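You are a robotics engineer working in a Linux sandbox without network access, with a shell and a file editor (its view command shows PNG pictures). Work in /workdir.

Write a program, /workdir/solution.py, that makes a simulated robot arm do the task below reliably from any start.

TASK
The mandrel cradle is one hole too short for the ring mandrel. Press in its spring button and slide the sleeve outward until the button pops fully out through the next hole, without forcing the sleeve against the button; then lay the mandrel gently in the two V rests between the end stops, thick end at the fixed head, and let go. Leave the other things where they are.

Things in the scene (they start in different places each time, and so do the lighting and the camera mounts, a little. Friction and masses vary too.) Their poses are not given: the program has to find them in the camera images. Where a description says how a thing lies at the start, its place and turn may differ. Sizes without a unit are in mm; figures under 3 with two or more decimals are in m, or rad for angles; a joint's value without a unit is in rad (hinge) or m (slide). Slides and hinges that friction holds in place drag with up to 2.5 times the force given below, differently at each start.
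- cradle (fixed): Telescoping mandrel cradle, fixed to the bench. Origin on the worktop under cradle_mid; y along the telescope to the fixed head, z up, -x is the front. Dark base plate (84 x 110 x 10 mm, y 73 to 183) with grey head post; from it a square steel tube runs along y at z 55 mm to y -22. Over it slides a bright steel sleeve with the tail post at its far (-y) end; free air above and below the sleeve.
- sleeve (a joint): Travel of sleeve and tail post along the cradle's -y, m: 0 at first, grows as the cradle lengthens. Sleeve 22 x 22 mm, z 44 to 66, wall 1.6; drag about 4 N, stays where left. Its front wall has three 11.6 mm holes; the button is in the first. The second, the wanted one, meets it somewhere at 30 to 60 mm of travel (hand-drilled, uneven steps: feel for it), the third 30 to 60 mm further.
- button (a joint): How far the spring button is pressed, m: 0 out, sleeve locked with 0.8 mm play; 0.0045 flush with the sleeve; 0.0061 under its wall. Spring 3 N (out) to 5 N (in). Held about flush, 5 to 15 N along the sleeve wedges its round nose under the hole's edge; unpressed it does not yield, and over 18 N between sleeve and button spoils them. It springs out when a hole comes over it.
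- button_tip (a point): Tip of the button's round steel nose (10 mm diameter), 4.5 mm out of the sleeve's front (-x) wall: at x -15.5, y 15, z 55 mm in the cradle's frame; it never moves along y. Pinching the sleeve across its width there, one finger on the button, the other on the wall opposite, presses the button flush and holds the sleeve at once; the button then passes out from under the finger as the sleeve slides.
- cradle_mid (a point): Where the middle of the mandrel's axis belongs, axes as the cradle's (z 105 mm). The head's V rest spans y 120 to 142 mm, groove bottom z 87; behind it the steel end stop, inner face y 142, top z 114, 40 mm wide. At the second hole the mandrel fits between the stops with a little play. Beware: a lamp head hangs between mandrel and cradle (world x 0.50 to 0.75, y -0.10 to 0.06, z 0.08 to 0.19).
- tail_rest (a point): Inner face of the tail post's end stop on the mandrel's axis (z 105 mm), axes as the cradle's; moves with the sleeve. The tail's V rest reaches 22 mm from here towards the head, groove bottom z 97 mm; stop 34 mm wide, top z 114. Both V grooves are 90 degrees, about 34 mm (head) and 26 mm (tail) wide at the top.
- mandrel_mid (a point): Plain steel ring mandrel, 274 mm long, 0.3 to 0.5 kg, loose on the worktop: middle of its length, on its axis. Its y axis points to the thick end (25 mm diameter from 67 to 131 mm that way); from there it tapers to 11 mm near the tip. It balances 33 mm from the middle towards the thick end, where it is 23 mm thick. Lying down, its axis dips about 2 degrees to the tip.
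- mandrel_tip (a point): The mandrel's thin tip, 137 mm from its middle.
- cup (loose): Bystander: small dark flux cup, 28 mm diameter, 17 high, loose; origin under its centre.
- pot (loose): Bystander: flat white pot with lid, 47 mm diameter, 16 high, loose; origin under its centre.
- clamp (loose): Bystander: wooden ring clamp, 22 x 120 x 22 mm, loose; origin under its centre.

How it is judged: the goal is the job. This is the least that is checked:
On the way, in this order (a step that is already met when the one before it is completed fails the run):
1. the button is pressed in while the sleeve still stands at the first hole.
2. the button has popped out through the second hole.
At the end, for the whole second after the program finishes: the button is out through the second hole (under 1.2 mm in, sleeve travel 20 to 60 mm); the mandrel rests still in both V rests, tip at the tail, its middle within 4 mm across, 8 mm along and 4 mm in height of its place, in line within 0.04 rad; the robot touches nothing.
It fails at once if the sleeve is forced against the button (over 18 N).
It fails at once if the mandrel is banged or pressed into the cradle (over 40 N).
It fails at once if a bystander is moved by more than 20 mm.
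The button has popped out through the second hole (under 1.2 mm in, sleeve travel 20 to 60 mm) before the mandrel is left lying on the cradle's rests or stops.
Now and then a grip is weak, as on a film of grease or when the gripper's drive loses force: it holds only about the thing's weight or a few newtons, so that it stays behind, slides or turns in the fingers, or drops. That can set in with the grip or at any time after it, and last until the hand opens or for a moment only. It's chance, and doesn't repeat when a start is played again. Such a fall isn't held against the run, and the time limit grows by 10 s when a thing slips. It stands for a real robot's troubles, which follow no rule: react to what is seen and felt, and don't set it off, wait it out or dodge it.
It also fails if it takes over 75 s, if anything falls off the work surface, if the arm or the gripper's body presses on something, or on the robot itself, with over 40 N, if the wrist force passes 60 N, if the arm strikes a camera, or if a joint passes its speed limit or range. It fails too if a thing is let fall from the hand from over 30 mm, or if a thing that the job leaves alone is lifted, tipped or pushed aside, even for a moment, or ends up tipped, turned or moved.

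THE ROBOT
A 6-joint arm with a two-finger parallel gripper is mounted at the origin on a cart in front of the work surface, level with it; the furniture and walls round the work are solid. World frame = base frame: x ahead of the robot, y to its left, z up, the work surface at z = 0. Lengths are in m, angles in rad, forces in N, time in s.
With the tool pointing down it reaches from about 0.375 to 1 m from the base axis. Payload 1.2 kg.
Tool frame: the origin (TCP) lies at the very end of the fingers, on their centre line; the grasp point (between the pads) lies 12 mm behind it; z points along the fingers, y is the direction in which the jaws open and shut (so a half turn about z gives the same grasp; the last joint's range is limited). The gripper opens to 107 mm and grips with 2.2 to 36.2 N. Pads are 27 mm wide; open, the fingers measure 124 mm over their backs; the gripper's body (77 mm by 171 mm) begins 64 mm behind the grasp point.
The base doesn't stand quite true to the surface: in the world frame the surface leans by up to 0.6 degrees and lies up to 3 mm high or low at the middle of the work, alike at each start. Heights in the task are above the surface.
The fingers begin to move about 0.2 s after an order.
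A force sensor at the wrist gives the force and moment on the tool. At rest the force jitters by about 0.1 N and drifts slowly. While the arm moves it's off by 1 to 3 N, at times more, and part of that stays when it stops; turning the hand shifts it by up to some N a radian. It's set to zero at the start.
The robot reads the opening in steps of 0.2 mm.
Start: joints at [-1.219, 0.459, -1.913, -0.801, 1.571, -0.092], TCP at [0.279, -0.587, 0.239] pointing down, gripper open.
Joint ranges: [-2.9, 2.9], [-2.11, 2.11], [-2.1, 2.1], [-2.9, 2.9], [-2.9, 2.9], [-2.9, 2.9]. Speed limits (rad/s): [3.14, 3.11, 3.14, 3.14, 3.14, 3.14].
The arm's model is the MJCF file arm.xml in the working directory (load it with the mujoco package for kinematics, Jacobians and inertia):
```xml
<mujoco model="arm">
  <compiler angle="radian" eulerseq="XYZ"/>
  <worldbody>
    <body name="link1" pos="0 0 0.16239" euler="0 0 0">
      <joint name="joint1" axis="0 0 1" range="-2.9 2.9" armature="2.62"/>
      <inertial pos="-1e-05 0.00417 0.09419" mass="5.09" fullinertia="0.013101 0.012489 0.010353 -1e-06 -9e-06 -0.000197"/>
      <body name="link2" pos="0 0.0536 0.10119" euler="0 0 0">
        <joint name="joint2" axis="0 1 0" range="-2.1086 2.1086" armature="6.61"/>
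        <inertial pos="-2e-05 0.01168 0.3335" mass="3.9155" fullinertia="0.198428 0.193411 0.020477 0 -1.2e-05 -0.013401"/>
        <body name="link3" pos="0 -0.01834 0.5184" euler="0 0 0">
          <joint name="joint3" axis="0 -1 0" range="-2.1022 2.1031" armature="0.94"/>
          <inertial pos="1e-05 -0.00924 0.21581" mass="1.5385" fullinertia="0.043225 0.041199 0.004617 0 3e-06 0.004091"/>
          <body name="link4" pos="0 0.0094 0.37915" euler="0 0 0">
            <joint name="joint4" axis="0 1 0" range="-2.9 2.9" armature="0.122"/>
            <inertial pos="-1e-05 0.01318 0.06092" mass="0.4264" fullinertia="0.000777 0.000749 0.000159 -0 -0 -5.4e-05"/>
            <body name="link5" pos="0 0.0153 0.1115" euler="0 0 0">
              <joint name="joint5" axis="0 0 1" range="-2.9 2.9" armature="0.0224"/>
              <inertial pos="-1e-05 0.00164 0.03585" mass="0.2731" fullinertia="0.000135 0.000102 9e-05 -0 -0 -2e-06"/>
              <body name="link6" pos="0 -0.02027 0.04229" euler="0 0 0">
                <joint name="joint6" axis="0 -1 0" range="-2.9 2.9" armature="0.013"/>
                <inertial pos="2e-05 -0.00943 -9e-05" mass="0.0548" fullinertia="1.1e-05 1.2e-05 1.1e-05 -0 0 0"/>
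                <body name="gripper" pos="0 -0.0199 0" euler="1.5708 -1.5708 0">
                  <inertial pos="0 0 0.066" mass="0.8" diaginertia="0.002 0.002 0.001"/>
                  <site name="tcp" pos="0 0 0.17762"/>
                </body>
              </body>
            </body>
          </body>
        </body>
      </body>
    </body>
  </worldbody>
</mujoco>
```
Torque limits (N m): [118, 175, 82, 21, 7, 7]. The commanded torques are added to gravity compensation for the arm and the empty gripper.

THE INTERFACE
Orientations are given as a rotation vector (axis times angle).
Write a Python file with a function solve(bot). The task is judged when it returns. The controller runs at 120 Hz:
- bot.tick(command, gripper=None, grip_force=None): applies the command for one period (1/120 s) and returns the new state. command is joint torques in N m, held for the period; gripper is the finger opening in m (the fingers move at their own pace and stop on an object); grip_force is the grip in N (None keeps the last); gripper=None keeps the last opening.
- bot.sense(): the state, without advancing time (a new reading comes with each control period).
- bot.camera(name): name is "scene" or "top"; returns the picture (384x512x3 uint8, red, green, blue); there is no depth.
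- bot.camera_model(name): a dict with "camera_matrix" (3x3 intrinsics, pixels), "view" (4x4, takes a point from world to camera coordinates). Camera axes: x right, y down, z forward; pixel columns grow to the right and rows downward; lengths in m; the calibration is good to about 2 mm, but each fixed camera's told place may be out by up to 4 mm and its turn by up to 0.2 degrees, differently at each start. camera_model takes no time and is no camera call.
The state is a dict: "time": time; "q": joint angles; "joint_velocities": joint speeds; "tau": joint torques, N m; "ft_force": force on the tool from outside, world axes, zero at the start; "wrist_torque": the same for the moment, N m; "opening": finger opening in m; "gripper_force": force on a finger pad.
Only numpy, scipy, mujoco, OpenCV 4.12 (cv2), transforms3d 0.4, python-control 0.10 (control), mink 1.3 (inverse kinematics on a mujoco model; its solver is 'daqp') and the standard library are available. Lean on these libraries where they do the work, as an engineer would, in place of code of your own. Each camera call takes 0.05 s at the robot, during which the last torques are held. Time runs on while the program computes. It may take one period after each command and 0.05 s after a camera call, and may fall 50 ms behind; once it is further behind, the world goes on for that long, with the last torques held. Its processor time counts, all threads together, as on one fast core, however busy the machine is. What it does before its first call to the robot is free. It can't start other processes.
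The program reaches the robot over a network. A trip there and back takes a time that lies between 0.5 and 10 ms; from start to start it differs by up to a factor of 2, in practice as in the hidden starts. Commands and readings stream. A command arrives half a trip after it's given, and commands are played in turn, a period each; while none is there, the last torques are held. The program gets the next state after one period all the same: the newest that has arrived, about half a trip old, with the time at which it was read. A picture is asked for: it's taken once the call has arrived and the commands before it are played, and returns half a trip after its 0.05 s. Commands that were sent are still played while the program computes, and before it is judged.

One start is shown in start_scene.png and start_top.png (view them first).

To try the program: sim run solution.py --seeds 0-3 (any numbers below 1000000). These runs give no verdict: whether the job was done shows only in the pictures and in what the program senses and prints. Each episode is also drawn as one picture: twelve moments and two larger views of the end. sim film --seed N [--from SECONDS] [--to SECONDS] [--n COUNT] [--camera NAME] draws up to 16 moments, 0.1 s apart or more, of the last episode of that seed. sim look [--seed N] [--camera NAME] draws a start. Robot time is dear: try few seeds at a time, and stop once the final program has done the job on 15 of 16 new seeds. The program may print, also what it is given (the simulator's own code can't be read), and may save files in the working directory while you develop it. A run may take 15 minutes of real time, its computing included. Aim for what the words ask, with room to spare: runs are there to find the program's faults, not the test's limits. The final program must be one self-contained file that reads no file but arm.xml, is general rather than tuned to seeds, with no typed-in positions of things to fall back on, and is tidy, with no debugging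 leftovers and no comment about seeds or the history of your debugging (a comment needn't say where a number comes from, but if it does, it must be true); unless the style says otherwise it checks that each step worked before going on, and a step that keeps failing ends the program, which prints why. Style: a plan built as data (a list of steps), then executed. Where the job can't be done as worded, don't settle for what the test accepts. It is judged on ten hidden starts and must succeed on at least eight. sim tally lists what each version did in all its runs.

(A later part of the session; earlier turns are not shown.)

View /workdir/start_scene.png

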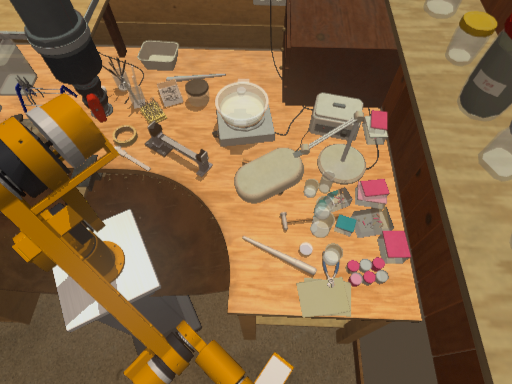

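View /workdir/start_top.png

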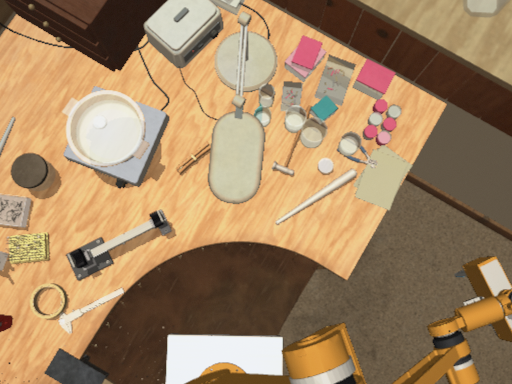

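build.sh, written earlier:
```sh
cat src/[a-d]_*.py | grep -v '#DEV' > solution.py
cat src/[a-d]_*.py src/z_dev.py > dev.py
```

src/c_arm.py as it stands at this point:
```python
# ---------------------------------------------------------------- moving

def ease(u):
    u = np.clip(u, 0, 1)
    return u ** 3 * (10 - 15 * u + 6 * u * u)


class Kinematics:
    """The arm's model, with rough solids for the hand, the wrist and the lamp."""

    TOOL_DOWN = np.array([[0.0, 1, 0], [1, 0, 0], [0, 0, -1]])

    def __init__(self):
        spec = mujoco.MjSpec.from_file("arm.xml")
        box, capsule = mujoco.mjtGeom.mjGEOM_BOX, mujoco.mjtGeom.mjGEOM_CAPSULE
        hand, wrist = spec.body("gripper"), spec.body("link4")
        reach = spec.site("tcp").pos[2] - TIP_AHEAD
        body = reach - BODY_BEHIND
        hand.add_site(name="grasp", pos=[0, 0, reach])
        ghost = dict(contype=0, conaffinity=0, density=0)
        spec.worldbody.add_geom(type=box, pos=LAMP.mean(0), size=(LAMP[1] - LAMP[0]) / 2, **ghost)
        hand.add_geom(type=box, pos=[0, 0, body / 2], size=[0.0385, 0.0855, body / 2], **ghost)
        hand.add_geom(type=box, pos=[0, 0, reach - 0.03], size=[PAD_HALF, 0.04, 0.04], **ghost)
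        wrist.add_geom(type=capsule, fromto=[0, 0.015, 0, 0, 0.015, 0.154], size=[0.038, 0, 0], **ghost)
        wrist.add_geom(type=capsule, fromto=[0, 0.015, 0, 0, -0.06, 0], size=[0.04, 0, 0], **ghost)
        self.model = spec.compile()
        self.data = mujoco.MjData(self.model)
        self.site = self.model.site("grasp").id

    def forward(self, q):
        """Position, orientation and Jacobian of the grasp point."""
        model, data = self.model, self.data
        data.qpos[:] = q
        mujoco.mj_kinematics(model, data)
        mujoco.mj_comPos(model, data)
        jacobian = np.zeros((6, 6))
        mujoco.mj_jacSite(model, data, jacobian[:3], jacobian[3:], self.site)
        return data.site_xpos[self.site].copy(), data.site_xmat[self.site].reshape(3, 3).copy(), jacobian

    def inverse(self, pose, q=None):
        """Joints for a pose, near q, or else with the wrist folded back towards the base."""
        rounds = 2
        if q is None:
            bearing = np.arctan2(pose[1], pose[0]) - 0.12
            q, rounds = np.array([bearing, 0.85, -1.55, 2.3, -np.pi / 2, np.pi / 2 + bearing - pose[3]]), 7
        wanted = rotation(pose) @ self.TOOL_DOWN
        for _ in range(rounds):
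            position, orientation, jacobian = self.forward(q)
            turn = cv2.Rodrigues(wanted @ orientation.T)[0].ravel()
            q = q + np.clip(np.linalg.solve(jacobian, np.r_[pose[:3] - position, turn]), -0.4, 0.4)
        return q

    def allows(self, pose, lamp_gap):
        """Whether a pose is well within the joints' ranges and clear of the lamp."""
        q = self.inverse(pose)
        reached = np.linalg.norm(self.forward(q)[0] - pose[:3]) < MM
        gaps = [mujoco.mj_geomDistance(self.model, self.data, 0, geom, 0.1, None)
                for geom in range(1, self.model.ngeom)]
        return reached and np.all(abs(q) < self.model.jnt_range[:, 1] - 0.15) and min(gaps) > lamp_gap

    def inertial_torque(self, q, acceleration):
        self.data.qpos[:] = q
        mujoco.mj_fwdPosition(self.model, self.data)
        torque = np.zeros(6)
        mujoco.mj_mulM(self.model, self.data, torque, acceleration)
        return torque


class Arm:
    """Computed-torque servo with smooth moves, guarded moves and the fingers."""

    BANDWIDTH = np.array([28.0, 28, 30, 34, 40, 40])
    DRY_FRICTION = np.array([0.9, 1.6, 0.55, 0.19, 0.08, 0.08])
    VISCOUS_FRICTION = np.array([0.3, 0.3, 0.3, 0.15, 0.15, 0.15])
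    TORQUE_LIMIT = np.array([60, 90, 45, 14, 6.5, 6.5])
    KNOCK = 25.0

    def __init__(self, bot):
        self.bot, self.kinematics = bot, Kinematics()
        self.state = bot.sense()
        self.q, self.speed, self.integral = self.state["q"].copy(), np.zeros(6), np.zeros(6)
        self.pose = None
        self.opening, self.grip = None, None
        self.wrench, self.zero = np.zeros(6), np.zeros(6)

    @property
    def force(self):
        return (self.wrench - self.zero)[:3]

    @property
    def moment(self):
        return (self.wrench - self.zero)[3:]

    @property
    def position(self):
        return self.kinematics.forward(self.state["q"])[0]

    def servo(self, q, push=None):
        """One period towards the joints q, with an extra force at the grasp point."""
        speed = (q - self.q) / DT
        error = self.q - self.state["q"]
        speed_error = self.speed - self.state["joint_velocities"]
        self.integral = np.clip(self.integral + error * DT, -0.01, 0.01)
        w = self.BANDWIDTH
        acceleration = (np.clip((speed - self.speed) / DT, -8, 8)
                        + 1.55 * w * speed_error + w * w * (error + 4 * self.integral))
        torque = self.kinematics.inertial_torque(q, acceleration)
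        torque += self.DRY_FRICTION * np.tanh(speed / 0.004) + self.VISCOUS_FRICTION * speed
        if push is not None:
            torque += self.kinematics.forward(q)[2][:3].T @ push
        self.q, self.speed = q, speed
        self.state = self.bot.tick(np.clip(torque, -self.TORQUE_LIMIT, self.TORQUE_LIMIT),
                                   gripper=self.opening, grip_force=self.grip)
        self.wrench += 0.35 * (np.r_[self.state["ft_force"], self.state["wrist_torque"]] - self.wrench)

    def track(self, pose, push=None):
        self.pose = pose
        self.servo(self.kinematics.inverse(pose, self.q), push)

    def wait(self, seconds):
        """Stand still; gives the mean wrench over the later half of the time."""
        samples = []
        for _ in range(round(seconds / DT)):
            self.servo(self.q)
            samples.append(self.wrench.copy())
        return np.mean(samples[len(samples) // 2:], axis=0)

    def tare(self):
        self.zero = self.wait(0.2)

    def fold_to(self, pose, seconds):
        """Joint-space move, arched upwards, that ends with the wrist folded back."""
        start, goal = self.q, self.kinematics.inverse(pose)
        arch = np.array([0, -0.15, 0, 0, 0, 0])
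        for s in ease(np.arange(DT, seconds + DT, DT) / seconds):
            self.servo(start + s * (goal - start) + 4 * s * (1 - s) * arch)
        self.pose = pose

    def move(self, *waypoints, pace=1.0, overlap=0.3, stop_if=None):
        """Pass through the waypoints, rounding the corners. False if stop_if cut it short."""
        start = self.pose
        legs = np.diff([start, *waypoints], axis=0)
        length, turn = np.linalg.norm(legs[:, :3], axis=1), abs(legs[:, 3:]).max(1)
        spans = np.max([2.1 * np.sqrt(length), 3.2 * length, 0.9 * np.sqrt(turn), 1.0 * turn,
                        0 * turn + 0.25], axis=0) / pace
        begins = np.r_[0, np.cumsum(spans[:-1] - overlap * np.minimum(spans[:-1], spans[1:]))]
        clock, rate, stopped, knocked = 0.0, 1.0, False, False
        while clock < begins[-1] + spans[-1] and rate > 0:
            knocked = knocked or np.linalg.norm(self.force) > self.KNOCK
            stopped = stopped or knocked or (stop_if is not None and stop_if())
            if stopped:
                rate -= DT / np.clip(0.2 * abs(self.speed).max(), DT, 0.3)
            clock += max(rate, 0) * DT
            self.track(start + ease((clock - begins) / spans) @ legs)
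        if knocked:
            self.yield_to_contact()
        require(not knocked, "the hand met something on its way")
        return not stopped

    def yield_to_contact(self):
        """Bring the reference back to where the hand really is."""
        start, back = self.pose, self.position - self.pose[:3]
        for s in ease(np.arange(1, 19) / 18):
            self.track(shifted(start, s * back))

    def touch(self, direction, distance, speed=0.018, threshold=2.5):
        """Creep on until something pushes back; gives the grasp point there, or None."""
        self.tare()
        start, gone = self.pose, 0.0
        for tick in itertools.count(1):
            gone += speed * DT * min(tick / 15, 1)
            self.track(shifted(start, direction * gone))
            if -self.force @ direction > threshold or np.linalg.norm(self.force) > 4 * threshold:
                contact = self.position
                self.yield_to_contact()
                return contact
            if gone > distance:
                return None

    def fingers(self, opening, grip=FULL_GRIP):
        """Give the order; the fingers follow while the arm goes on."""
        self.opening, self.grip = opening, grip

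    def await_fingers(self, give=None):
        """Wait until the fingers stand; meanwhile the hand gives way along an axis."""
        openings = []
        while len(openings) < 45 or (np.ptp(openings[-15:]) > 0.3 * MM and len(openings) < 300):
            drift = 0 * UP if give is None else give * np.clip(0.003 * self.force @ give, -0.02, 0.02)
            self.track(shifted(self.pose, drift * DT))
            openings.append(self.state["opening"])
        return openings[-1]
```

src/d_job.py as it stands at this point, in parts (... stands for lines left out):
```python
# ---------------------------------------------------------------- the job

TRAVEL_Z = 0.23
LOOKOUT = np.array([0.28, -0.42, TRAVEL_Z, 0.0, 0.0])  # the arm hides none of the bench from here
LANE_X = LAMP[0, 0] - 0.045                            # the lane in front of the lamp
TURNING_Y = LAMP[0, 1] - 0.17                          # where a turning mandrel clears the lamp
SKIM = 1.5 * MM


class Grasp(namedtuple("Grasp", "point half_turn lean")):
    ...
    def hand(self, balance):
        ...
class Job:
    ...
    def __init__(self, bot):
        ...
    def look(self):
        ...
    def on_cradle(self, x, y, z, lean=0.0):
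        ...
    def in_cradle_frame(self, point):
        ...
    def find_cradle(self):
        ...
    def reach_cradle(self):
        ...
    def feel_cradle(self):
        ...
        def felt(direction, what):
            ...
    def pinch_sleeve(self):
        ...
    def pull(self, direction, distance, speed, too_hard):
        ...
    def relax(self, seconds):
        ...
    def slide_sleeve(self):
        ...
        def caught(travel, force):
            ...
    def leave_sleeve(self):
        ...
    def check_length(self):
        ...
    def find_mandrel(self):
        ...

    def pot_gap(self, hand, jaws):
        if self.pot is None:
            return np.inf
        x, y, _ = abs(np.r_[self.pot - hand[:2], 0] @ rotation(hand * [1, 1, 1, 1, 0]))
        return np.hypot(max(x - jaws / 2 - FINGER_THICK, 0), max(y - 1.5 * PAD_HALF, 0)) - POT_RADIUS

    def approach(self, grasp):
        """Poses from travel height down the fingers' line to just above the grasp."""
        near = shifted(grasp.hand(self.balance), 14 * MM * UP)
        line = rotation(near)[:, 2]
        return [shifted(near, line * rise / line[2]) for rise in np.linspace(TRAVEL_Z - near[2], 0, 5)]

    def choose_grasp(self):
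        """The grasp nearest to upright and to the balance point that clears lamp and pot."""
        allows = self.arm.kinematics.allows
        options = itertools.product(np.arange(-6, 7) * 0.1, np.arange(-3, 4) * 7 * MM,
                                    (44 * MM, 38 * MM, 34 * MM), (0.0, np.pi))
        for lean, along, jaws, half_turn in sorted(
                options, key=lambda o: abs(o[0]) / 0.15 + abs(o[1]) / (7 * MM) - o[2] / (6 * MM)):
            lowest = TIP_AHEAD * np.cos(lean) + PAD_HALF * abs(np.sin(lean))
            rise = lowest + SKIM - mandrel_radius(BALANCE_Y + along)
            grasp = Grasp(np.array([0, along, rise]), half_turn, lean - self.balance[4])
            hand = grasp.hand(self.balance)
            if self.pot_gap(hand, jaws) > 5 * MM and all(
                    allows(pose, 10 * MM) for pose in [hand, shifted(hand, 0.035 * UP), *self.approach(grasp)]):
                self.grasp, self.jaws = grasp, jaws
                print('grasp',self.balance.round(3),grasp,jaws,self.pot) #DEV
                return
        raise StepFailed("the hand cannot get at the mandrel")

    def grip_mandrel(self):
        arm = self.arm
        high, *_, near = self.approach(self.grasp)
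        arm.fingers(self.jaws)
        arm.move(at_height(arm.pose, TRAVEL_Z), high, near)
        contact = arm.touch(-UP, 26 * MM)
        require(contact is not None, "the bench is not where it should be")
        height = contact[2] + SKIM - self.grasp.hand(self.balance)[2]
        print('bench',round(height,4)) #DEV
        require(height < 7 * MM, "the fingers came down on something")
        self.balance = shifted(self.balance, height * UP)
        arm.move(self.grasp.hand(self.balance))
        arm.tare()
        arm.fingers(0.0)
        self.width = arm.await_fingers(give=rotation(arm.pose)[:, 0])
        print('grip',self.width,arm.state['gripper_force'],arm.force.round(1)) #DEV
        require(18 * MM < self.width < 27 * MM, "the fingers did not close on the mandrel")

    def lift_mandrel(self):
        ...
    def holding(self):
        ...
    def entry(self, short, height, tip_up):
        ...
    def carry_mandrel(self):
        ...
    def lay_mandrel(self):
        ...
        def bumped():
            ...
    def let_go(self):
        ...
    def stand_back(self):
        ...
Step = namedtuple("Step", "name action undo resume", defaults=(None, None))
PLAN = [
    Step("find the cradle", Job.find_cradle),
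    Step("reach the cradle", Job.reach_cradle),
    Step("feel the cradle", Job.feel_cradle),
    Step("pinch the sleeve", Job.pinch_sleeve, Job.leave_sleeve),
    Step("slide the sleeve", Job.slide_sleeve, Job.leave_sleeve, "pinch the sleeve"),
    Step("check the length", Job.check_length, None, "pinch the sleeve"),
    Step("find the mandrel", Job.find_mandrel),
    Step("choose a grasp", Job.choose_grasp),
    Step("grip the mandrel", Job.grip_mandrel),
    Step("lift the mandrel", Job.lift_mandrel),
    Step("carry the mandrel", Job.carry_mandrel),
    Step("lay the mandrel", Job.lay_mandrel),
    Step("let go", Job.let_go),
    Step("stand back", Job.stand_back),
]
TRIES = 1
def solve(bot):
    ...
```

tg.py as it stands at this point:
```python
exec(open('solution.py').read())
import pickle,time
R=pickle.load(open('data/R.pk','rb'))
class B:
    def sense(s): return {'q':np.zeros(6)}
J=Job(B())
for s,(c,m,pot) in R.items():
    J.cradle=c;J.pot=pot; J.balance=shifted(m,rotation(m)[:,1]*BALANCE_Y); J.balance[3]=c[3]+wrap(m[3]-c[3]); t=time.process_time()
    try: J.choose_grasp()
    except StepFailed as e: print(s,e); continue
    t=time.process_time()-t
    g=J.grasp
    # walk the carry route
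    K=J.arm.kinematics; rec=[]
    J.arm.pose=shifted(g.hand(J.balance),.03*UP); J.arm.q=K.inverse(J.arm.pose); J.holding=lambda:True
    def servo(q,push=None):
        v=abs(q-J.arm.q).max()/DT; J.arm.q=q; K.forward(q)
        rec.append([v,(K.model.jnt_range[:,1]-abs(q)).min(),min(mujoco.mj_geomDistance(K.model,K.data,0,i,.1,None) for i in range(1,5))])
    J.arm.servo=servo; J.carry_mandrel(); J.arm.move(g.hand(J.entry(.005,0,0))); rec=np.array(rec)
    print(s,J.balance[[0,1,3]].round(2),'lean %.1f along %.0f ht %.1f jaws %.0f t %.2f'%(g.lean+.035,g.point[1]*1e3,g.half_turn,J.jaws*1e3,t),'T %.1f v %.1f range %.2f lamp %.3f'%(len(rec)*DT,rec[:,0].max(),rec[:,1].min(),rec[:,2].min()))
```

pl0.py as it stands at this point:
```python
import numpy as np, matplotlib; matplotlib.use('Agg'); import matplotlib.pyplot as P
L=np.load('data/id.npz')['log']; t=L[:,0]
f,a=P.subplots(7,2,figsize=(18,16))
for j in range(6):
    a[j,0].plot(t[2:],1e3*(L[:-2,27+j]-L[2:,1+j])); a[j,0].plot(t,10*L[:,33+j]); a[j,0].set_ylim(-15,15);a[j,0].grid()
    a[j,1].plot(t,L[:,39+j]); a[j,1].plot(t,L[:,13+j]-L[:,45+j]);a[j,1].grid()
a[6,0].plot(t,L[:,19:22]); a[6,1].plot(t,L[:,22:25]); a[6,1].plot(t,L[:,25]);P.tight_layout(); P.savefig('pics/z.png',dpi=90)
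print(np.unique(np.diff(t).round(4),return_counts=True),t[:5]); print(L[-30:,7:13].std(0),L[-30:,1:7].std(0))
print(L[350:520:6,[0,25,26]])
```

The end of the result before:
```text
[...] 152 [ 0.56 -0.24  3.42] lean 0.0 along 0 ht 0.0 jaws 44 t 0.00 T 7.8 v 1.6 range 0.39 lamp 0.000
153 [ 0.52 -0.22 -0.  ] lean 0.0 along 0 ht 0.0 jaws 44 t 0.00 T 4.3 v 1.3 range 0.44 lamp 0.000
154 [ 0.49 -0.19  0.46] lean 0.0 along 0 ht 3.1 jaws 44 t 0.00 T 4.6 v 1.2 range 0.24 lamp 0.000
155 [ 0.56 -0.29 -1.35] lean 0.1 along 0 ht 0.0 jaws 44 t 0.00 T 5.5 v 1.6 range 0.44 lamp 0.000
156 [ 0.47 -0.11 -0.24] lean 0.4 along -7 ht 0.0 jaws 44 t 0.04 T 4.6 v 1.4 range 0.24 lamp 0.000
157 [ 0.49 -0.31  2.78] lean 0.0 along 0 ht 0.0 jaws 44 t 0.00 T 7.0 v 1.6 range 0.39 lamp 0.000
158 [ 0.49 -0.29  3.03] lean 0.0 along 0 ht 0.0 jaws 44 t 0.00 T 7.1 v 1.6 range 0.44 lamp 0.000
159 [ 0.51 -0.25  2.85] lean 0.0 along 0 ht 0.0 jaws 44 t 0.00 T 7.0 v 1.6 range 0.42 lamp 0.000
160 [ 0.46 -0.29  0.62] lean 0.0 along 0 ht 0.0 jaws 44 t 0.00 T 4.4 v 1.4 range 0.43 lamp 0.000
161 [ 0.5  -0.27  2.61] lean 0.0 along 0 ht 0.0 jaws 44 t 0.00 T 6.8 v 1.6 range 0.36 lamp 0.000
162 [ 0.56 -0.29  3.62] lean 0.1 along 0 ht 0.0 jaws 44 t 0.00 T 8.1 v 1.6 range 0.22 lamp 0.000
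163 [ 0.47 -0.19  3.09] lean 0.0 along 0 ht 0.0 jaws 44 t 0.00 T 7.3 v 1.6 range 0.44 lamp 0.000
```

```bash
cd /workdir; python - <<'E'
s=open('src/c_arm.py').read()
a=s.index('        spec = mujoco'); b=s.index('        self.data = mujoco.MjData')
s=s[:a]+'''        spec = mujoco.MjSpec.from_file("arm.xml")
        spec.body("gripper").add_site(name="grasp", pos=spec.site("tcp").pos - TIP_AHEAD * UP)
        self.model = spec.compile()
'''+s[b:]
s=s.replace('''    """The arm's model, with rough solids for the hand, the wrist and the lamp."""

    TOOL_DOWN = np.array([[0.0, 1, 0], [1, 0, 0], [0, 0, -1]])
''','''    """The arm's model, with points that fill the hand and the wrist's two cylinders."""

    TOOL_DOWN = np.array([[0.0, 1, 0], [1, 0, 0], [0, 0, -1]])
    HAND = np.r_[block((-38.5, -85.5, -166), (38.5, 85.5, -64)), block((-14, -45, -64), (14, 45, 12))]
    WRIST = np.r_[row((0, 15, 0), (0, 15, 154), 10), row((0, 15, 0), (0, -60, 0), 6)]
    WRIST_RADIUS = 38 * MM
''')
s=s.replace('''class Kinematics:''','''def block(low, high):
    """Points that fill a box whose corners are given in mm."""
    return np.array(list(itertools.product(*np.linspace(low, high, 9).T))) * MM


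def lamp_distance(points):
    return np.linalg.norm(points - np.clip(points, *LAMP), axis=1).min()


class Kinematics:''')
a=s.index('    def allows'); b=s.index('    def inertial_torque')
s=s[:a]+'''    def lamp_gap(self, q):
        position, orientation, _ = self.forward(q)
        link = self.data.body("link4")
        return min(lamp_distance(position + self.HAND @ orientation.T),
                   lamp_distance(link.xpos + self.WRIST @ link.xmat.reshape(3, 3).T) - self.WRIST_RADIUS)

    def allows(self, pose):
        """Whether a pose is well within the joints' ranges and clear of the lamp."""
        q = self.inverse(pose)
        return (np.linalg.norm(self.forward(q)[0] - pose[:3]) < MM
                and np.all(abs(q) < self.model.jnt_range[:, 1] - 0.2) and self.lamp_gap(q) > 8 * MM)

'''+s[b:]
open('src/c_arm.py','w').write(s)
E
sed -i 's/allows(pose, 10 \* MM)/allows(pose)/' src/d_job.py; sed -i 's/min(mujoco.mj_geomDistance(K.model,K.data,0,i,.1,None) for i in range(1,5))/K.lamp_gap(q)/' tg.py; sh build.sh; python tg.py | awk '!/lean 0.0 along 0 .*lamp 0.0[2-9]/'
```

```text
0 the hand cannot get at the mandrel
1 [ 0.43 -0.22  2.61] lean 0.0 along 0 ht 0.0 jaws 44 t 0.00 T 6.7 v 1.6 range 0.37 lamp 0.000
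2 the hand cannot get at the mandrel
3 [ 0.47 -0.17 -0.31] lean 0.0 along 0 ht 0.0 jaws 44 t 0.00 T 4.6 v 1.2 range 0.42 lamp 0.000
4 [ 0.49 -0.16  0.44] lean 0.1 along -14 ht 0.0 jaws 44 t 0.03 T 4.6 v 1.1 range 0.41 lamp 0.000
5 [ 0.47 -0.12 -0.04] lean 0.3 along -7 ht 0.0 jaws 44 t 0.03 T 4.8 v 1.2 range 0.31 lamp 0.000
6 [ 0.48 -0.26  2.67] lean 0.0 along 0 ht 0.0 jaws 44 t 0.00 T 6.7 v 1.6 range 0.42 lamp 0.000
7 [ 0.49 -0.32  3.44] lean 0.0 along 0 ht 0.0 jaws 44 t 0.00 T 7.8 v 1.6 range 0.35 lamp 0.000
8 [ 0.52 -0.21  0.54] lean 0.0 along 0 ht 0.0 jaws 44 t 0.00 T 4.7 v 1.3 range 0.39 lamp 0.000
9 [ 0.49 -0.23  0.26] lean 0.0 along 0 ht 0.0 jaws 44 t 0.00 T 4.4 v 1.4 range 0.38 lamp 0.000
10 [ 0.5  -0.17  0.15] lean 0.0 along 0 ht 0.0 jaws 44 t 0.00 T 4.3 v 1.1 range 0.44 lamp 0.000
11 [ 0.54 -0.34  3.38] lean 0.1 along 0 ht 0.0 jaws 44 t 0.00 T 7.9 v 1.6 range 0.36 lamp 0.000
100 the hand cannot get at the mandrel
101 [ 0.48 -0.29  3.13] lean 0.0 along 0 ht 0.0 jaws 44 t 0.00 T 7.3 v 1.6 range 0.42 lamp 0.000
102 the hand cannot get at the mandrel
103 [ 0.51 -0.33 -2.54] lean 0.1 along 0 ht 3.1 jaws 44 t 0.00 T 6.8 v 1.6 range 0.34 lamp 0.000
104 [ 0.5  -0.14  0.13] lean 0.1 along -21 ht 0.0 jaws 44 t 0.06 T 4.6 v 1.1 range 0.43 lamp 0.000
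105 [ 0.5  -0.24  0.71] lean 0.0 along 0 ht 0.0 jaws 44 t 0.00 T 4.5 v 1.5 range 0.44 lamp 0.000
106 [ 0.51 -0.23 -0.32] lean 0.0 along 0 ht 0.0 jaws 44 t 0.00 T 4.3 v 1.2 range 0.44 lamp 0.000
107 [ 0.48 -0.22  3.05] lean 0.0 along 0 ht 0.0 jaws 44 t 0.00 T 7.2 v 1.6 range 0.43 lamp 0.000
108 the hand cannot get at the mandrel
109 [ 0.52 -0.26  3.17] lean 0.0 along 0 ht 0.0 jaws 44 t 0.00 T 7.4 v 1.6 range 0.40 lamp 0.000
110 [ 0.53 -0.25 -1.2 ] lean 0.1 along 0 ht 0.0 jaws 44 t 0.01 T 5.0 v 1.6 range 0.44 lamp 0.000
111 [ 0.5  -0.17 -0.13] lean 0.0 along 0 ht 0.0 jaws 44 t 0.00 T 4.6 v 1.2 range 0.39 lamp 0.000
112 [ 0.49 -0.13 -0.14] lean 0.2 along 0 ht 0.0 jaws 44 t 0.01 T 4.6 v 1.1 range 0.39 lamp 0.000
113 [ 0.49 -0.23 -0.45] lean 0.0 along 0 ht 0.0 jaws 44 t 0.00 T 4.5 v 1.2 range 0.42 lamp 0.000
114 the hand cannot get at the mandrel
115 [ 0.59 -0.27  3.27] lean 0.2 along 0 ht 0.0 jaws 44 t 0.01 T 7.8 v 1.5 range 0.39 lamp 0.000
116 [ 0.53 -0.31  3.07] lean 0.1 along 0 ht 0.0 jaws 44 t 0.00 T 7.3 v 1.6 range 0.44 lamp 0.000
117 [ 0.5  -0.15 -0.09] lean 0.0 along 0 ht 0.0 jaws 44 t 0.00 T 4.3 v 1.2 range 0.43 lamp 0.000
118 [ 0.45 -0.2   3.03] lean 0.0 along 0 ht 0.0 jaws 44 t 0.00 T 7.2 v 1.6 range 0.43 lamp 0.000
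119 [ 0.54 -0.23 -0.02] lean 0.0 along 0 ht 0.0 jaws 44 t 0.00 T 4.4 v 1.1 range 0.41 lamp 0.000
120 [ 0.56 -0.3   3.46] lean 0.1 along 0 ht 0.0 jaws 44 t 0.00 T 7.8 v 1.6 range 0.38 lamp 0.000
121 [ 0.49 -0.25  0.03] lean 0.0 along 0 ht 0.0 jaws 44 t 0.00 T 4.1 v 1.2 range 0.44 lamp 0.000
122 [ 0.5  -0.17  0.46] lean 0.0 along -21 ht 0.0 jaws 44 t 0.03 T 4.5 v 1.2 range 0.44 lamp 0.000
123 [ 0.56 -0.32  3.53] lean 0.1 along 0 ht 0.0 jaws 44 t 0.00 T 7.8 v 1.6 range 0.30 lamp 0.000
124 [ 0.49 -0.21 -0.72] lean 0.0 along 0 ht 0.0 jaws 44 t 0.00 T 4.6 v 1.5 range 0.44 lamp 0.000
125 [ 0.46 -0.29  3.05] lean 0.0 along 0 ht 0.0 jaws 44 t 0.00 T 7.0 v 1.6 range 0.42 lamp 0.000
126 [ 0.47 -0.28  1.71] lean 0.0 along 0 ht 0.0 jaws 44 t 0.00 T 5.6 v 1.6 range 0.43 lamp 0.000
127 [ 0.45 -0.24  2.56] lean 0.0 along 0 ht 0.0 jaws 44 t 0.00 T 6.7 v 1.6 range 0.42 lamp 0.000
128 [ 0.48 -0.18 -0.66] lean 0.0 along 0 ht 0.0 jaws 44 t 0.00 T 4.7 v 1.4 range 0.40 lamp 0.000
129 the hand cannot get at the mandrel
130 [ 0.51 -0.25  2.58] lean 0.0 along 0 ht 0.0 jaws 44 t 0.00 T 6.6 v 1.6 range 0.44 lamp 0.000
131 [ 0.5  -0.17 -0.66] lean 0.0 along 0 ht 0.0 jaws 44 t 0.00 T 4.8 v 1.4 range 0.37 lamp 0.000
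132 [ 0.51 -0.18  3.34] lean 0.0 along 0 ht 0.0 jaws 44 t 0.00 T 7.9 v 1.6 range 0.40 lamp 0.000
133 [ 0.46 -0.14  0.13] lean 0.2 along -7 ht 0.0 jaws 44 t 0.02 T 4.6 v 1.3 range 0.37 lamp 0.000
134 [ 0.51 -0.2   0.41] lean 0.0 along 0 ht 0.0 jaws 44 t 0.00 T 4.7 v 1.3 range 0.39 lamp 0.000
135 the hand cannot get at the mandrel
136 [ 0.46 -0.28  3.04] lean 0.0 along 0 ht 0.0 jaws 44 t 0.00 T 6.8 v 1.6 range 0.42 lamp 0.000
137 [ 0.54 -0.34  3.34] lean 0.2 along 0 ht 0.0 jaws 44 t 0.01 T 7.6 v 1.5 range 0.39 lamp 0.000
138 [ 0.52 -0.26  2.98] lean 0.0 along 0 ht 0.0 jaws 44 t 0.00 T 7.3 v 1.6 range 0.41 lamp 0.000
139 [ 0.48 -0.16  0.43] lean 0.1 along -14 ht 0.0 jaws 44 t 0.03 T 4.4 v 1.1 range 0.43 lamp 0.000
140 [ 0.42 -0.27  2.53] lean 0.0 along 0 ht 0.0 jaws 44 t 0.00 T 6.6 v 1.6 range 0.38 lamp 0.000
141 [ 0.49 -0.19  3.2 ] lean 0.0 along 0 ht 0.0 jaws 44 t 0.00 T 7.4 v 1.6 range 0.43 lamp 0.000
142 [ 0.47 -0.24 -0.03] lean 0.0 along 0 ht 0.0 jaws 44 t 0.00 T 4.2 v 1.4 range 0.41 lamp 0.000
143 [ 0.56 -0.28 -1.31] lean 0.1 along 0 ht 0.0 jaws 44 t 0.01 T 5.4 v 1.6 range 0.44 lamp 0.000
144 [ 0.49 -0.25  2.82] lean 0.0 along 0 ht 0.0 jaws 44 t 0.00 T 6.8 v 1.6 range 0.37 lamp 0.000
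145 [ 0.53 -0.26  2.92] lean 0.1 along 0 ht 0.0 jaws 44 t 0.00 T 7.3 v 1.6 range 0.43 lamp 0.000
146 [ 0.54 -0.33 -2.63] lean 0.1 along 0 ht 3.1 jaws 38 t 0.01 T 6.9 v 1.6 range 0.44 lamp 0.000
147 [ 0.49 -0.28  1.75] lean 0.0 along 0 ht 0.0 jaws 44 t 0.00 T 5.6 v 1.6 range 0.44 lamp 0.000
148 [ 0.48 -0.16 -0.31] lean 0.0 along 0 ht 0.0 jaws 44 t 0.00 T 4.5 v 1.2 range 0.44 lamp 0.000
149 [ 0.55 -0.24 -0.04] lean -0.1 along 0 ht 0.0 jaws 44 t 0.00 T 4.6 v 1.2 range 0.31 lamp 0.000
150 [ 0.56 -0.26 -1.54] lean 0.1 along 0 ht 0.0 jaws 44 t 0.01 T 5.7 v 1.6 range 0.34 lamp 0.000
151 [ 0.58 -0.3   3.4 ] lean 0.2 along 0 ht 0.0 jaws 44 t 0.01 T 8.1 v 1.5 range 0.39 lamp 0.000
152 [ 0.56 -0.24  3.42] lean 0.1 along 0 ht 0.0 jaws 44 t 0.00 T 7.8 v 1.6 range 0.40 lamp 0.000
153 [ 0.52 -0.22 -0.  ] lean 0.0 along 0 ht 0.0 jaws 44 t 0.00 T 4.3 v 1.3 range 0.44 lamp 0.000
154 [ 0.49 -0.19  0.46] lean 0.0 along 0 ht 0.0 jaws 44 t 0.00 T 4.6 v 1.2 range 0.41 lamp 0.000
155 [ 0.56 -0.29 -1.35] lean 0.1 along 0 ht 0.0 jaws 44 t 0.01 T 5.5 v 1.6 range 0.44 lamp 0.000
156 [ 0.47 -0.11 -0.24] lean 0.4 along 0 ht 0.0 jaws 44 t 0.03 T 4.6 v 1.4 range 0.25 lamp 0.000
157 [ 0.49 -0.31  2.78] lean 0.0 along 0 ht 0.0 jaws 44 t 0.00 T 7.0 v 1.6 range 0.39 lamp 0.000
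158 [ 0.49 -0.29  3.03] lean 0.0 along 0 ht 0.0 jaws 44 t 0.00 T 7.1 v 1.6 range 0.44 lamp 0.000
159 [ 0.51 -0.25  2.85] lean 0.0 along 0 ht 0.0 jaws 44 t 0.00 T 7.0 v 1.6 range 0.42 lamp 0.000
160 [ 0.46 -0.29  0.62] lean 0.0 along 0 ht 0.0 jaws 44 t 0.00 T 4.4 v 1.4 range 0.43 lamp 0.000
161 [ 0.5  -0.27  2.61] lean 0.0 along 0 ht 0.0 jaws 44 t 0.00 T 6.8 v 1.6 range 0.36 lamp 0.000
162 [ 0.56 -0.29  3.62] lean 0.1 along 0 ht 0.0 jaws 44 t 0.00 T 8.1 v 1.6 range 0.22 lamp 0.000
163 [ 0.47 -0.19  3.09] lean 0.0 along 0 ht 0.0 jaws 44 t 0.00 T 7.3 v 1.6 range 0.44 lamp 0.000
```

```bash
cd /workdir; cat > tg2.py <<'E'
exec(open('solution.py').read())
np.set_printoptions(precision=3,suppress=True,linewidth=170)
K=Kinematics()
for P in ([.54,-.34,.013,3.38,0],[.54,-.34,.23,3.38,0],[.5,-.157,.018,.53,.5],[.55,-.25,.23,.53,.5],[.455,0,.16,0,0],[.539,-.115,.018,3.4,-.5],[.56,-.22,.23,3.4,-.5]):
    q=K.inverse(np.array(P)); p,o,_=K.forward(q); l=K.data.body('link4')
    print(P,q,p,l.xpos,lamp_distance(p+K.HAND@o.T),lamp_distance(l.xpos+K.WRIST@l.xmat.reshape(3,3).T)-.038)
E
python tg2.py
```

```text
[0.54, -0.34, 0.013, 3.38, 0] [-0.656  1.212 -1.001  2.5   -1.571 -2.465] [ 0.54  -0.34   0.013] [ 0.653 -0.446  0.219] 0.18239768654026076 0.2038294678696243
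[0.54, -0.34, 0.23, 3.38, 0] [-0.656  0.975 -0.915  2.823 -1.571 -2.465] [ 0.54 -0.34  0.23] [ 0.653 -0.446  0.436] 0.20996407932749855 0.3056063874297583
[0.5, -0.157, 0.018, 0.53, 0.5] [-0.515  1.257 -1.186  2.71  -1.814  0.471] [ 0.5   -0.157  0.018] [ 0.663 -0.324  0.133] 0.01109902727958452 0.10455808292876484
[0.55, -0.25, 0.23, 0.53, 0.5] [-0.597  1.135 -0.813  3.222 -1.778  0.395] [ 0.55 -0.25  0.23] [ 0.705 -0.425  0.343] 0.1174008441589113 0.28457598995693484
[0.455, 0, 0.16, 0, 0] [-0.132  0.74  -1.663  2.309 -1.571  1.439] [ 0.455 -0.     0.16 ] [ 0.605 -0.035  0.366] 0.0 0.1377901790437754
[0.539, -0.115, 0.018, 3.4, -0.5] [-0.457  1.245 -1.167  2.644 -1.941 -2.351] [ 0.539 -0.115  0.018] [ 0.687 -0.288  0.147] 0.0 0.07290660273647467
[0.56, -0.22, 0.23, 3.4, -0.5] [-0.585  1.083 -0.906  3.111 -1.895 -2.478] [ 0.56 -0.22  0.23] [ 0.696 -0.407  0.353] 0.09798492232125772 0.27046508427537114
```

```bash
cd /workdir; python - <<'E'
s=open('src/c_arm.py').read()
s=s.replace("block((-14, -45, -64), (14, 45, 12))","block((-14, -32, -64), (14, 32, 12))").replace("[:, 1] - 0.2)","[:, 1] - 0.1)").replace("> 8 * MM)","> 6 * MM)")
open('src/c_arm.py','w').write(s)
s=open('src/d_job.py').read()
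s=s.replace("TRAVEL_Z = 0.23","TRAVEL_Z = 0.21")
a=s.index('    def approach'); b=s.index('    def choose_grasp')
s=s[:a]+'''    def approach(self, grasp):
        """Poses from the end of the lane to the fingers' line, and down it to just above the grasp."""
        near = shifted(grasp.hand(self.balance), 14 * MM * UP)
        high = shifted(near, 0.04 * rotation(near)[:, 2])
        return [np.array([LANE_X, TURNING_Y + 0.05, 0.17, near[3], 0]), high, near]

'''+s[b:]
s=s.replace('''            if self.pot_gap(hand, jaws) > 5 * MM and all(
                    allows(pose) for pose in [hand, shifted(hand, 0.035 * UP), *self.approach(grasp)]):
''','''            gate, high, _ = self.approach(grasp)
            poses = [hand, shifted(hand, 0.03 * UP), *np.linspace(high, gate, 4)]
            if self.pot_gap(hand, jaws) > 5 * MM and all(map(allows, poses)):
''')
s=s.replace('''        high, *_, near = self.approach(self.grasp)
''','''        gate, high, near = self.approach(self.grasp)
''').replace('''        arm.move(at_height(arm.pose, TRAVEL_Z), high, near)
''','''        arm.move(at_height(arm.pose, TRAVEL_Z), at_height(gate, TRAVEL_Z), high, near)
''')
open('src/d_job.py','w').write(s)
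E
sh build.sh; python tg.py | awk '!/lean 0.0 along 0 .*lamp 0.0[1-9]/'
```

```text
0 [ 0.54 -0.11  3.41] lean -0.5 along 21 ht 0.0 jaws 44 t 0.13 T 7.9 v 1.9 range 0.08 lamp 0.009
2 the hand cannot get at the mandrel
4 [ 0.49 -0.16  0.44] lean 0.3 along 0 ht 0.0 jaws 44 t 0.01 T 4.7 v 1.2 range 0.32 lamp 0.010
5 [ 0.47 -0.12 -0.04] lean 0.4 along 0 ht 0.0 jaws 44 t 0.03 T 4.8 v 1.3 range 0.25 lamp 0.009
100 the hand cannot get at the mandrel
102 [ 0.5  -0.16  0.53] lean 0.4 along -7 ht 0.0 jaws 44 t 0.05 T 4.8 v 1.2 range 0.22 lamp 0.011
104 [ 0.5  -0.14  0.13] lean 0.3 along 0 ht 0.0 jaws 44 t 0.01 T 4.7 v 1.1 range 0.32 lamp 0.007
108 [ 0.55 -0.14  3.42] lean -0.4 along 0 ht 0.0 jaws 44 t 0.02 T 8.1 v 1.8 range 0.13 lamp 0.007
112 [ 0.49 -0.13 -0.14] lean 0.2 along 0 ht 0.0 jaws 44 t 0.01 T 4.6 v 1.1 range 0.39 lamp 0.011
114 [ 0.49 -0.13  0.22] lean 0.5 along 0 ht 0.0 jaws 44 t 0.04 T 4.7 v 1.4 range 0.18 lamp 0.013
122 [ 0.5  -0.17  0.46] lean 0.3 along 0 ht 0.0 jaws 44 t 0.01 T 4.5 v 1.2 range 0.32 lamp 0.011
129 [ 0.52 -0.15  0.47] lean 0.4 along -7 ht 0.0 jaws 44 t 0.05 T 5.0 v 1.5 range 0.22 lamp 0.012
133 [ 0.46 -0.14  0.13] lean 0.3 along 0 ht 0.0 jaws 44 t 0.01 T 4.7 v 1.4 range 0.32 lamp 0.011
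135 [ 0.49 -0.15  0.43] lean 0.4 along 0 ht 0.0 jaws 44 t 0.03 T 4.8 v 1.5 range 0.25 lamp 0.007
139 [ 0.48 -0.16  0.43] lean 0.0 along -14 ht 0.0 jaws 44 t 0.01 T 4.4 v 1.2 range 0.44 lamp 0.006
156 [ 0.47 -0.11 -0.24] lean 0.4 along 0 ht 0.0 jaws 44 t 0.03 T 4.6 v 1.4 range 0.25 lamp 0.009
```

```bash
cd /workdir; sim run dev.py --seeds 3-3
cat > pl.py <<'E'
import numpy as np, pickle, sys, glob, os, matplotlib; matplotlib.use('Agg'); import matplotlib.pyplot as P
exec(open('solution.py').read())
f=sys.argv[1] if sys.argv[1]!='-' else max(glob.glob('data/r*.pk'),key=os.path.getmtime)
D=pickle.load(open(f,'rb')); L=D['log']; K=Kinematics(); c=D['cradle']; R=rotation(c)
rs=[tuple(map(float,a.split(':'))) for a in sys.argv[2:]]
fig,A=P.subplots(5,len(rs),figsize=(19,13),squeeze=False)
for k,(a,b) in enumerate(rs):
    l=L[(L[:,0]>a)&(L[:,0]<b)]; t=l[:,0]
    p=np.array([(K.forward(q)[0]-c[:3])@R for q in l[:,1:7]])*1e3; pr=np.array([(K.forward(q)[0]-c[:3])@R for q in l[:,21:27]])*1e3
    A[0,k].plot(t,p-np.median(p,0)); A[0,k].set_title(str(np.median(p,0).round(1)))
    A[1,k].plot(t[1:],pr[:-1]-p[1:]); A[2,k].plot(t,l[:,7:10]@R); A[3,k].plot(t,l[:,10:13]@R)
    A[4,k].plot(t,np.minimum(l[:,13]*1e3,50)); A[4,k].plot(t,l[:,14])
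for a in A.ravel(): a.grid()
P.tight_layout(); P.savefig('pics/z.png',dpi=95)
E
```

```text
seed 3: ran (37.97 s, 0.23 s of it while the program computed)
  peaks (forces smoothed over 0.04 s; joint_speed as a share of its limit): {'wrist_N': 11.49, 'joint_speed': 0.65}
  printed:
    0.0 find the cradle
    0.1 reach the cradle
    3.5 feel the cradle
    shift [ 0.0029  0.0057 -0.0055]
    10.5 pinch the sleeve
    pinch 0.021868000000000002 35.99068008363247 [ 0.3 -0.  -1. ]
    11.8 slide the sleeve
    slide True [-0.0001 -0.0175  0.0553] 6.343126590712594 [-6.3 10.7  0.1]
    centred [-0.0001 -0.0167  0.0553]
    15.8 check the length
    tail -0.1059999999999999 -0.13974999999999993
    17.4 find the mandrel
    17.6 choose a grasp
    grasp [ 0.469 -0.166  0.006 -0.319  0.035] Grasp(point=array([0.        , 0.        , 0.00216667]), half_turn=0.0, lean=np.float64(-0.035)) 0.044 None
    17.6 grip the mandrel
    bench 0.0047
    grip 0.02156 35.97968449117161 [-0.2 -0.2 -2. ]
    22.6 lift the mandrel
    lift [-3.200e-02  1.270e-01 -5.107e+00 -0.000e+00 -4.000e-03  3.000e-03] 0.02156 35.97841252232456
    23.5 carry the mandrel
    27.6 lay the mandrel
    stop -0.0026 [ 0.4 -0.9 -0.4]
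    laid 0.0003 [1.2 0.6 3.6] [ 0.15 -0.26 -0.08] 0.02156
    32.6 let go
    34.2 stand back
    done: the mandrel lies in the lengthened cradle
    LOG data/r14491341.pk
seed 3 drawn, picture: /workdir/pics/film_15_3.png
1 run
```

View /workdir/pics/film_15_3.png

```bash
cd /workdir; python pl.py - 5:10.5 10.5:16.5 20.5:27.6 28.5:34
```

View /workdir/pics/z.png

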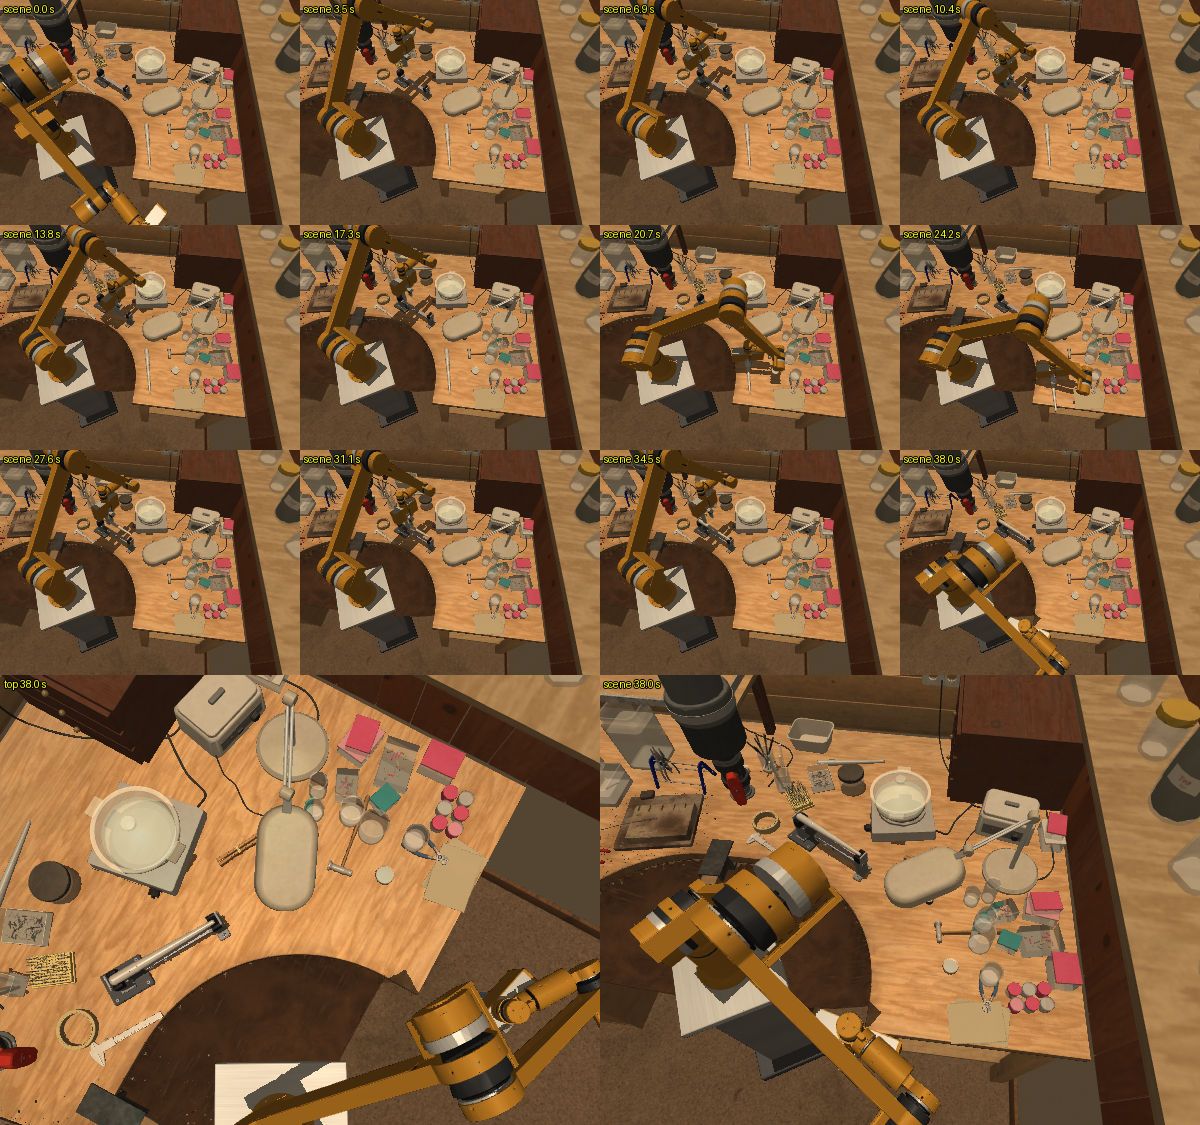

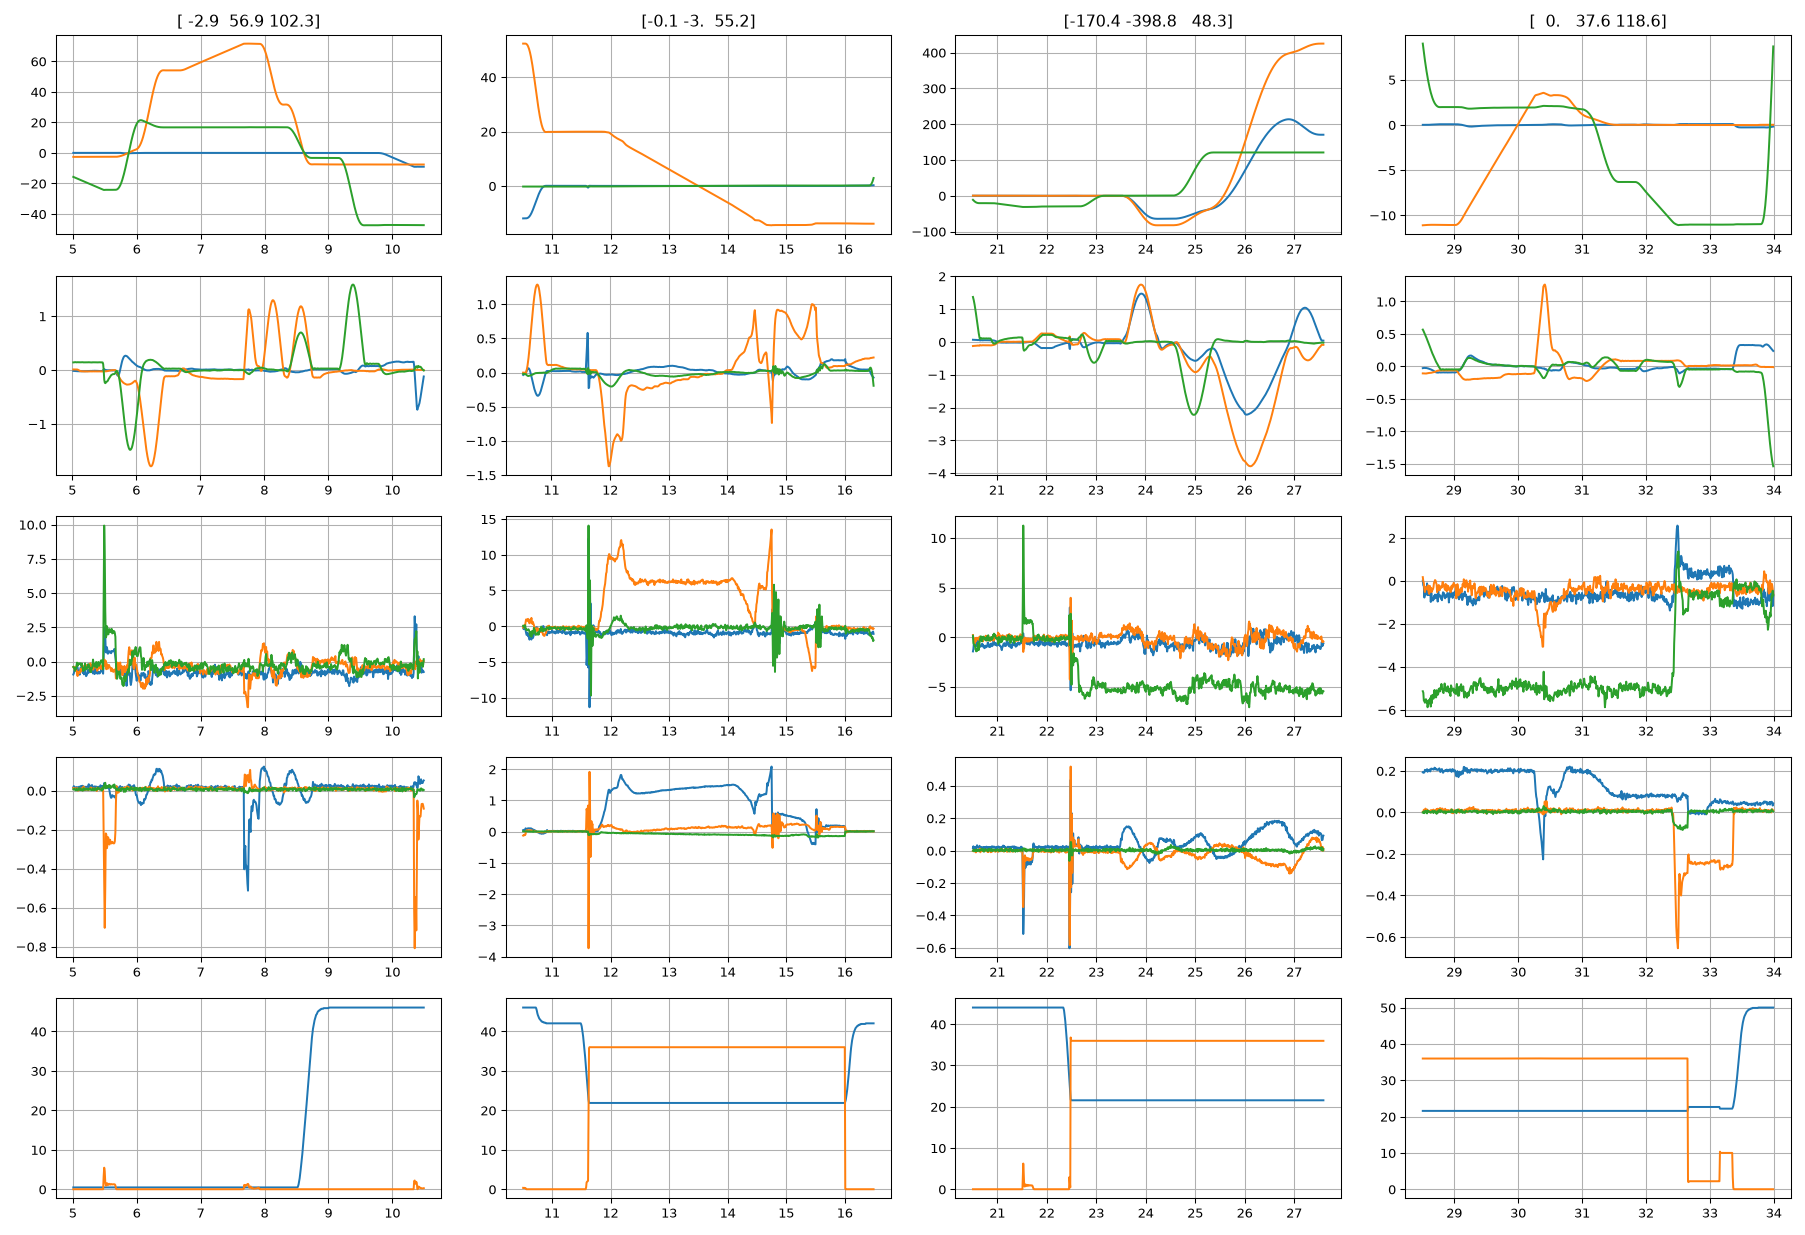

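```bash
cd /workdir; cat > vf.py <<'E'
exec(open('solution.py').read())
import pickle,sys
ims=[]
for f in sys.argv[1:]:
    D=pickle.load(open(f,'rb')); c=D['cradle']; t,im,m=D['pics'][-1]
    P=Picture(im,m,D['corr'])
    X,Y=np.meshgrid(np.arange(.03,-.03,-.0004),np.arange(.17,-.17,-.0004),indexing='ij')
    W=placed(c[[0,1,3]],np.stack([X.ravel(),Y.ravel(),X.ravel()*0+.105+c[2]],-1)).reshape(*X.shape,3)
    o=P.read(im,W)[...,::-1].copy()
    for y in (137,-137): u=int((170-y)/.4); o[:20,u]=(255,0,0); o[-20:,u]=(255,0,0)
    o[75,:20]=(255,0,0);o[75,-20:]=(255,0,0); cv2.putText(o,f[5:-3],(300,15),0,.5,(0,0,0)); ims.append(o)
if len(ims)%2: ims.append(ims[0]*0)
cv2.imwrite('pics/z.png',np.vstack([np.hstack(ims[i:i+2]) for i in range(0,len(ims),2)]))
E
python vf.py data/r14491341.pk
```

View /workdir/pics/z.png

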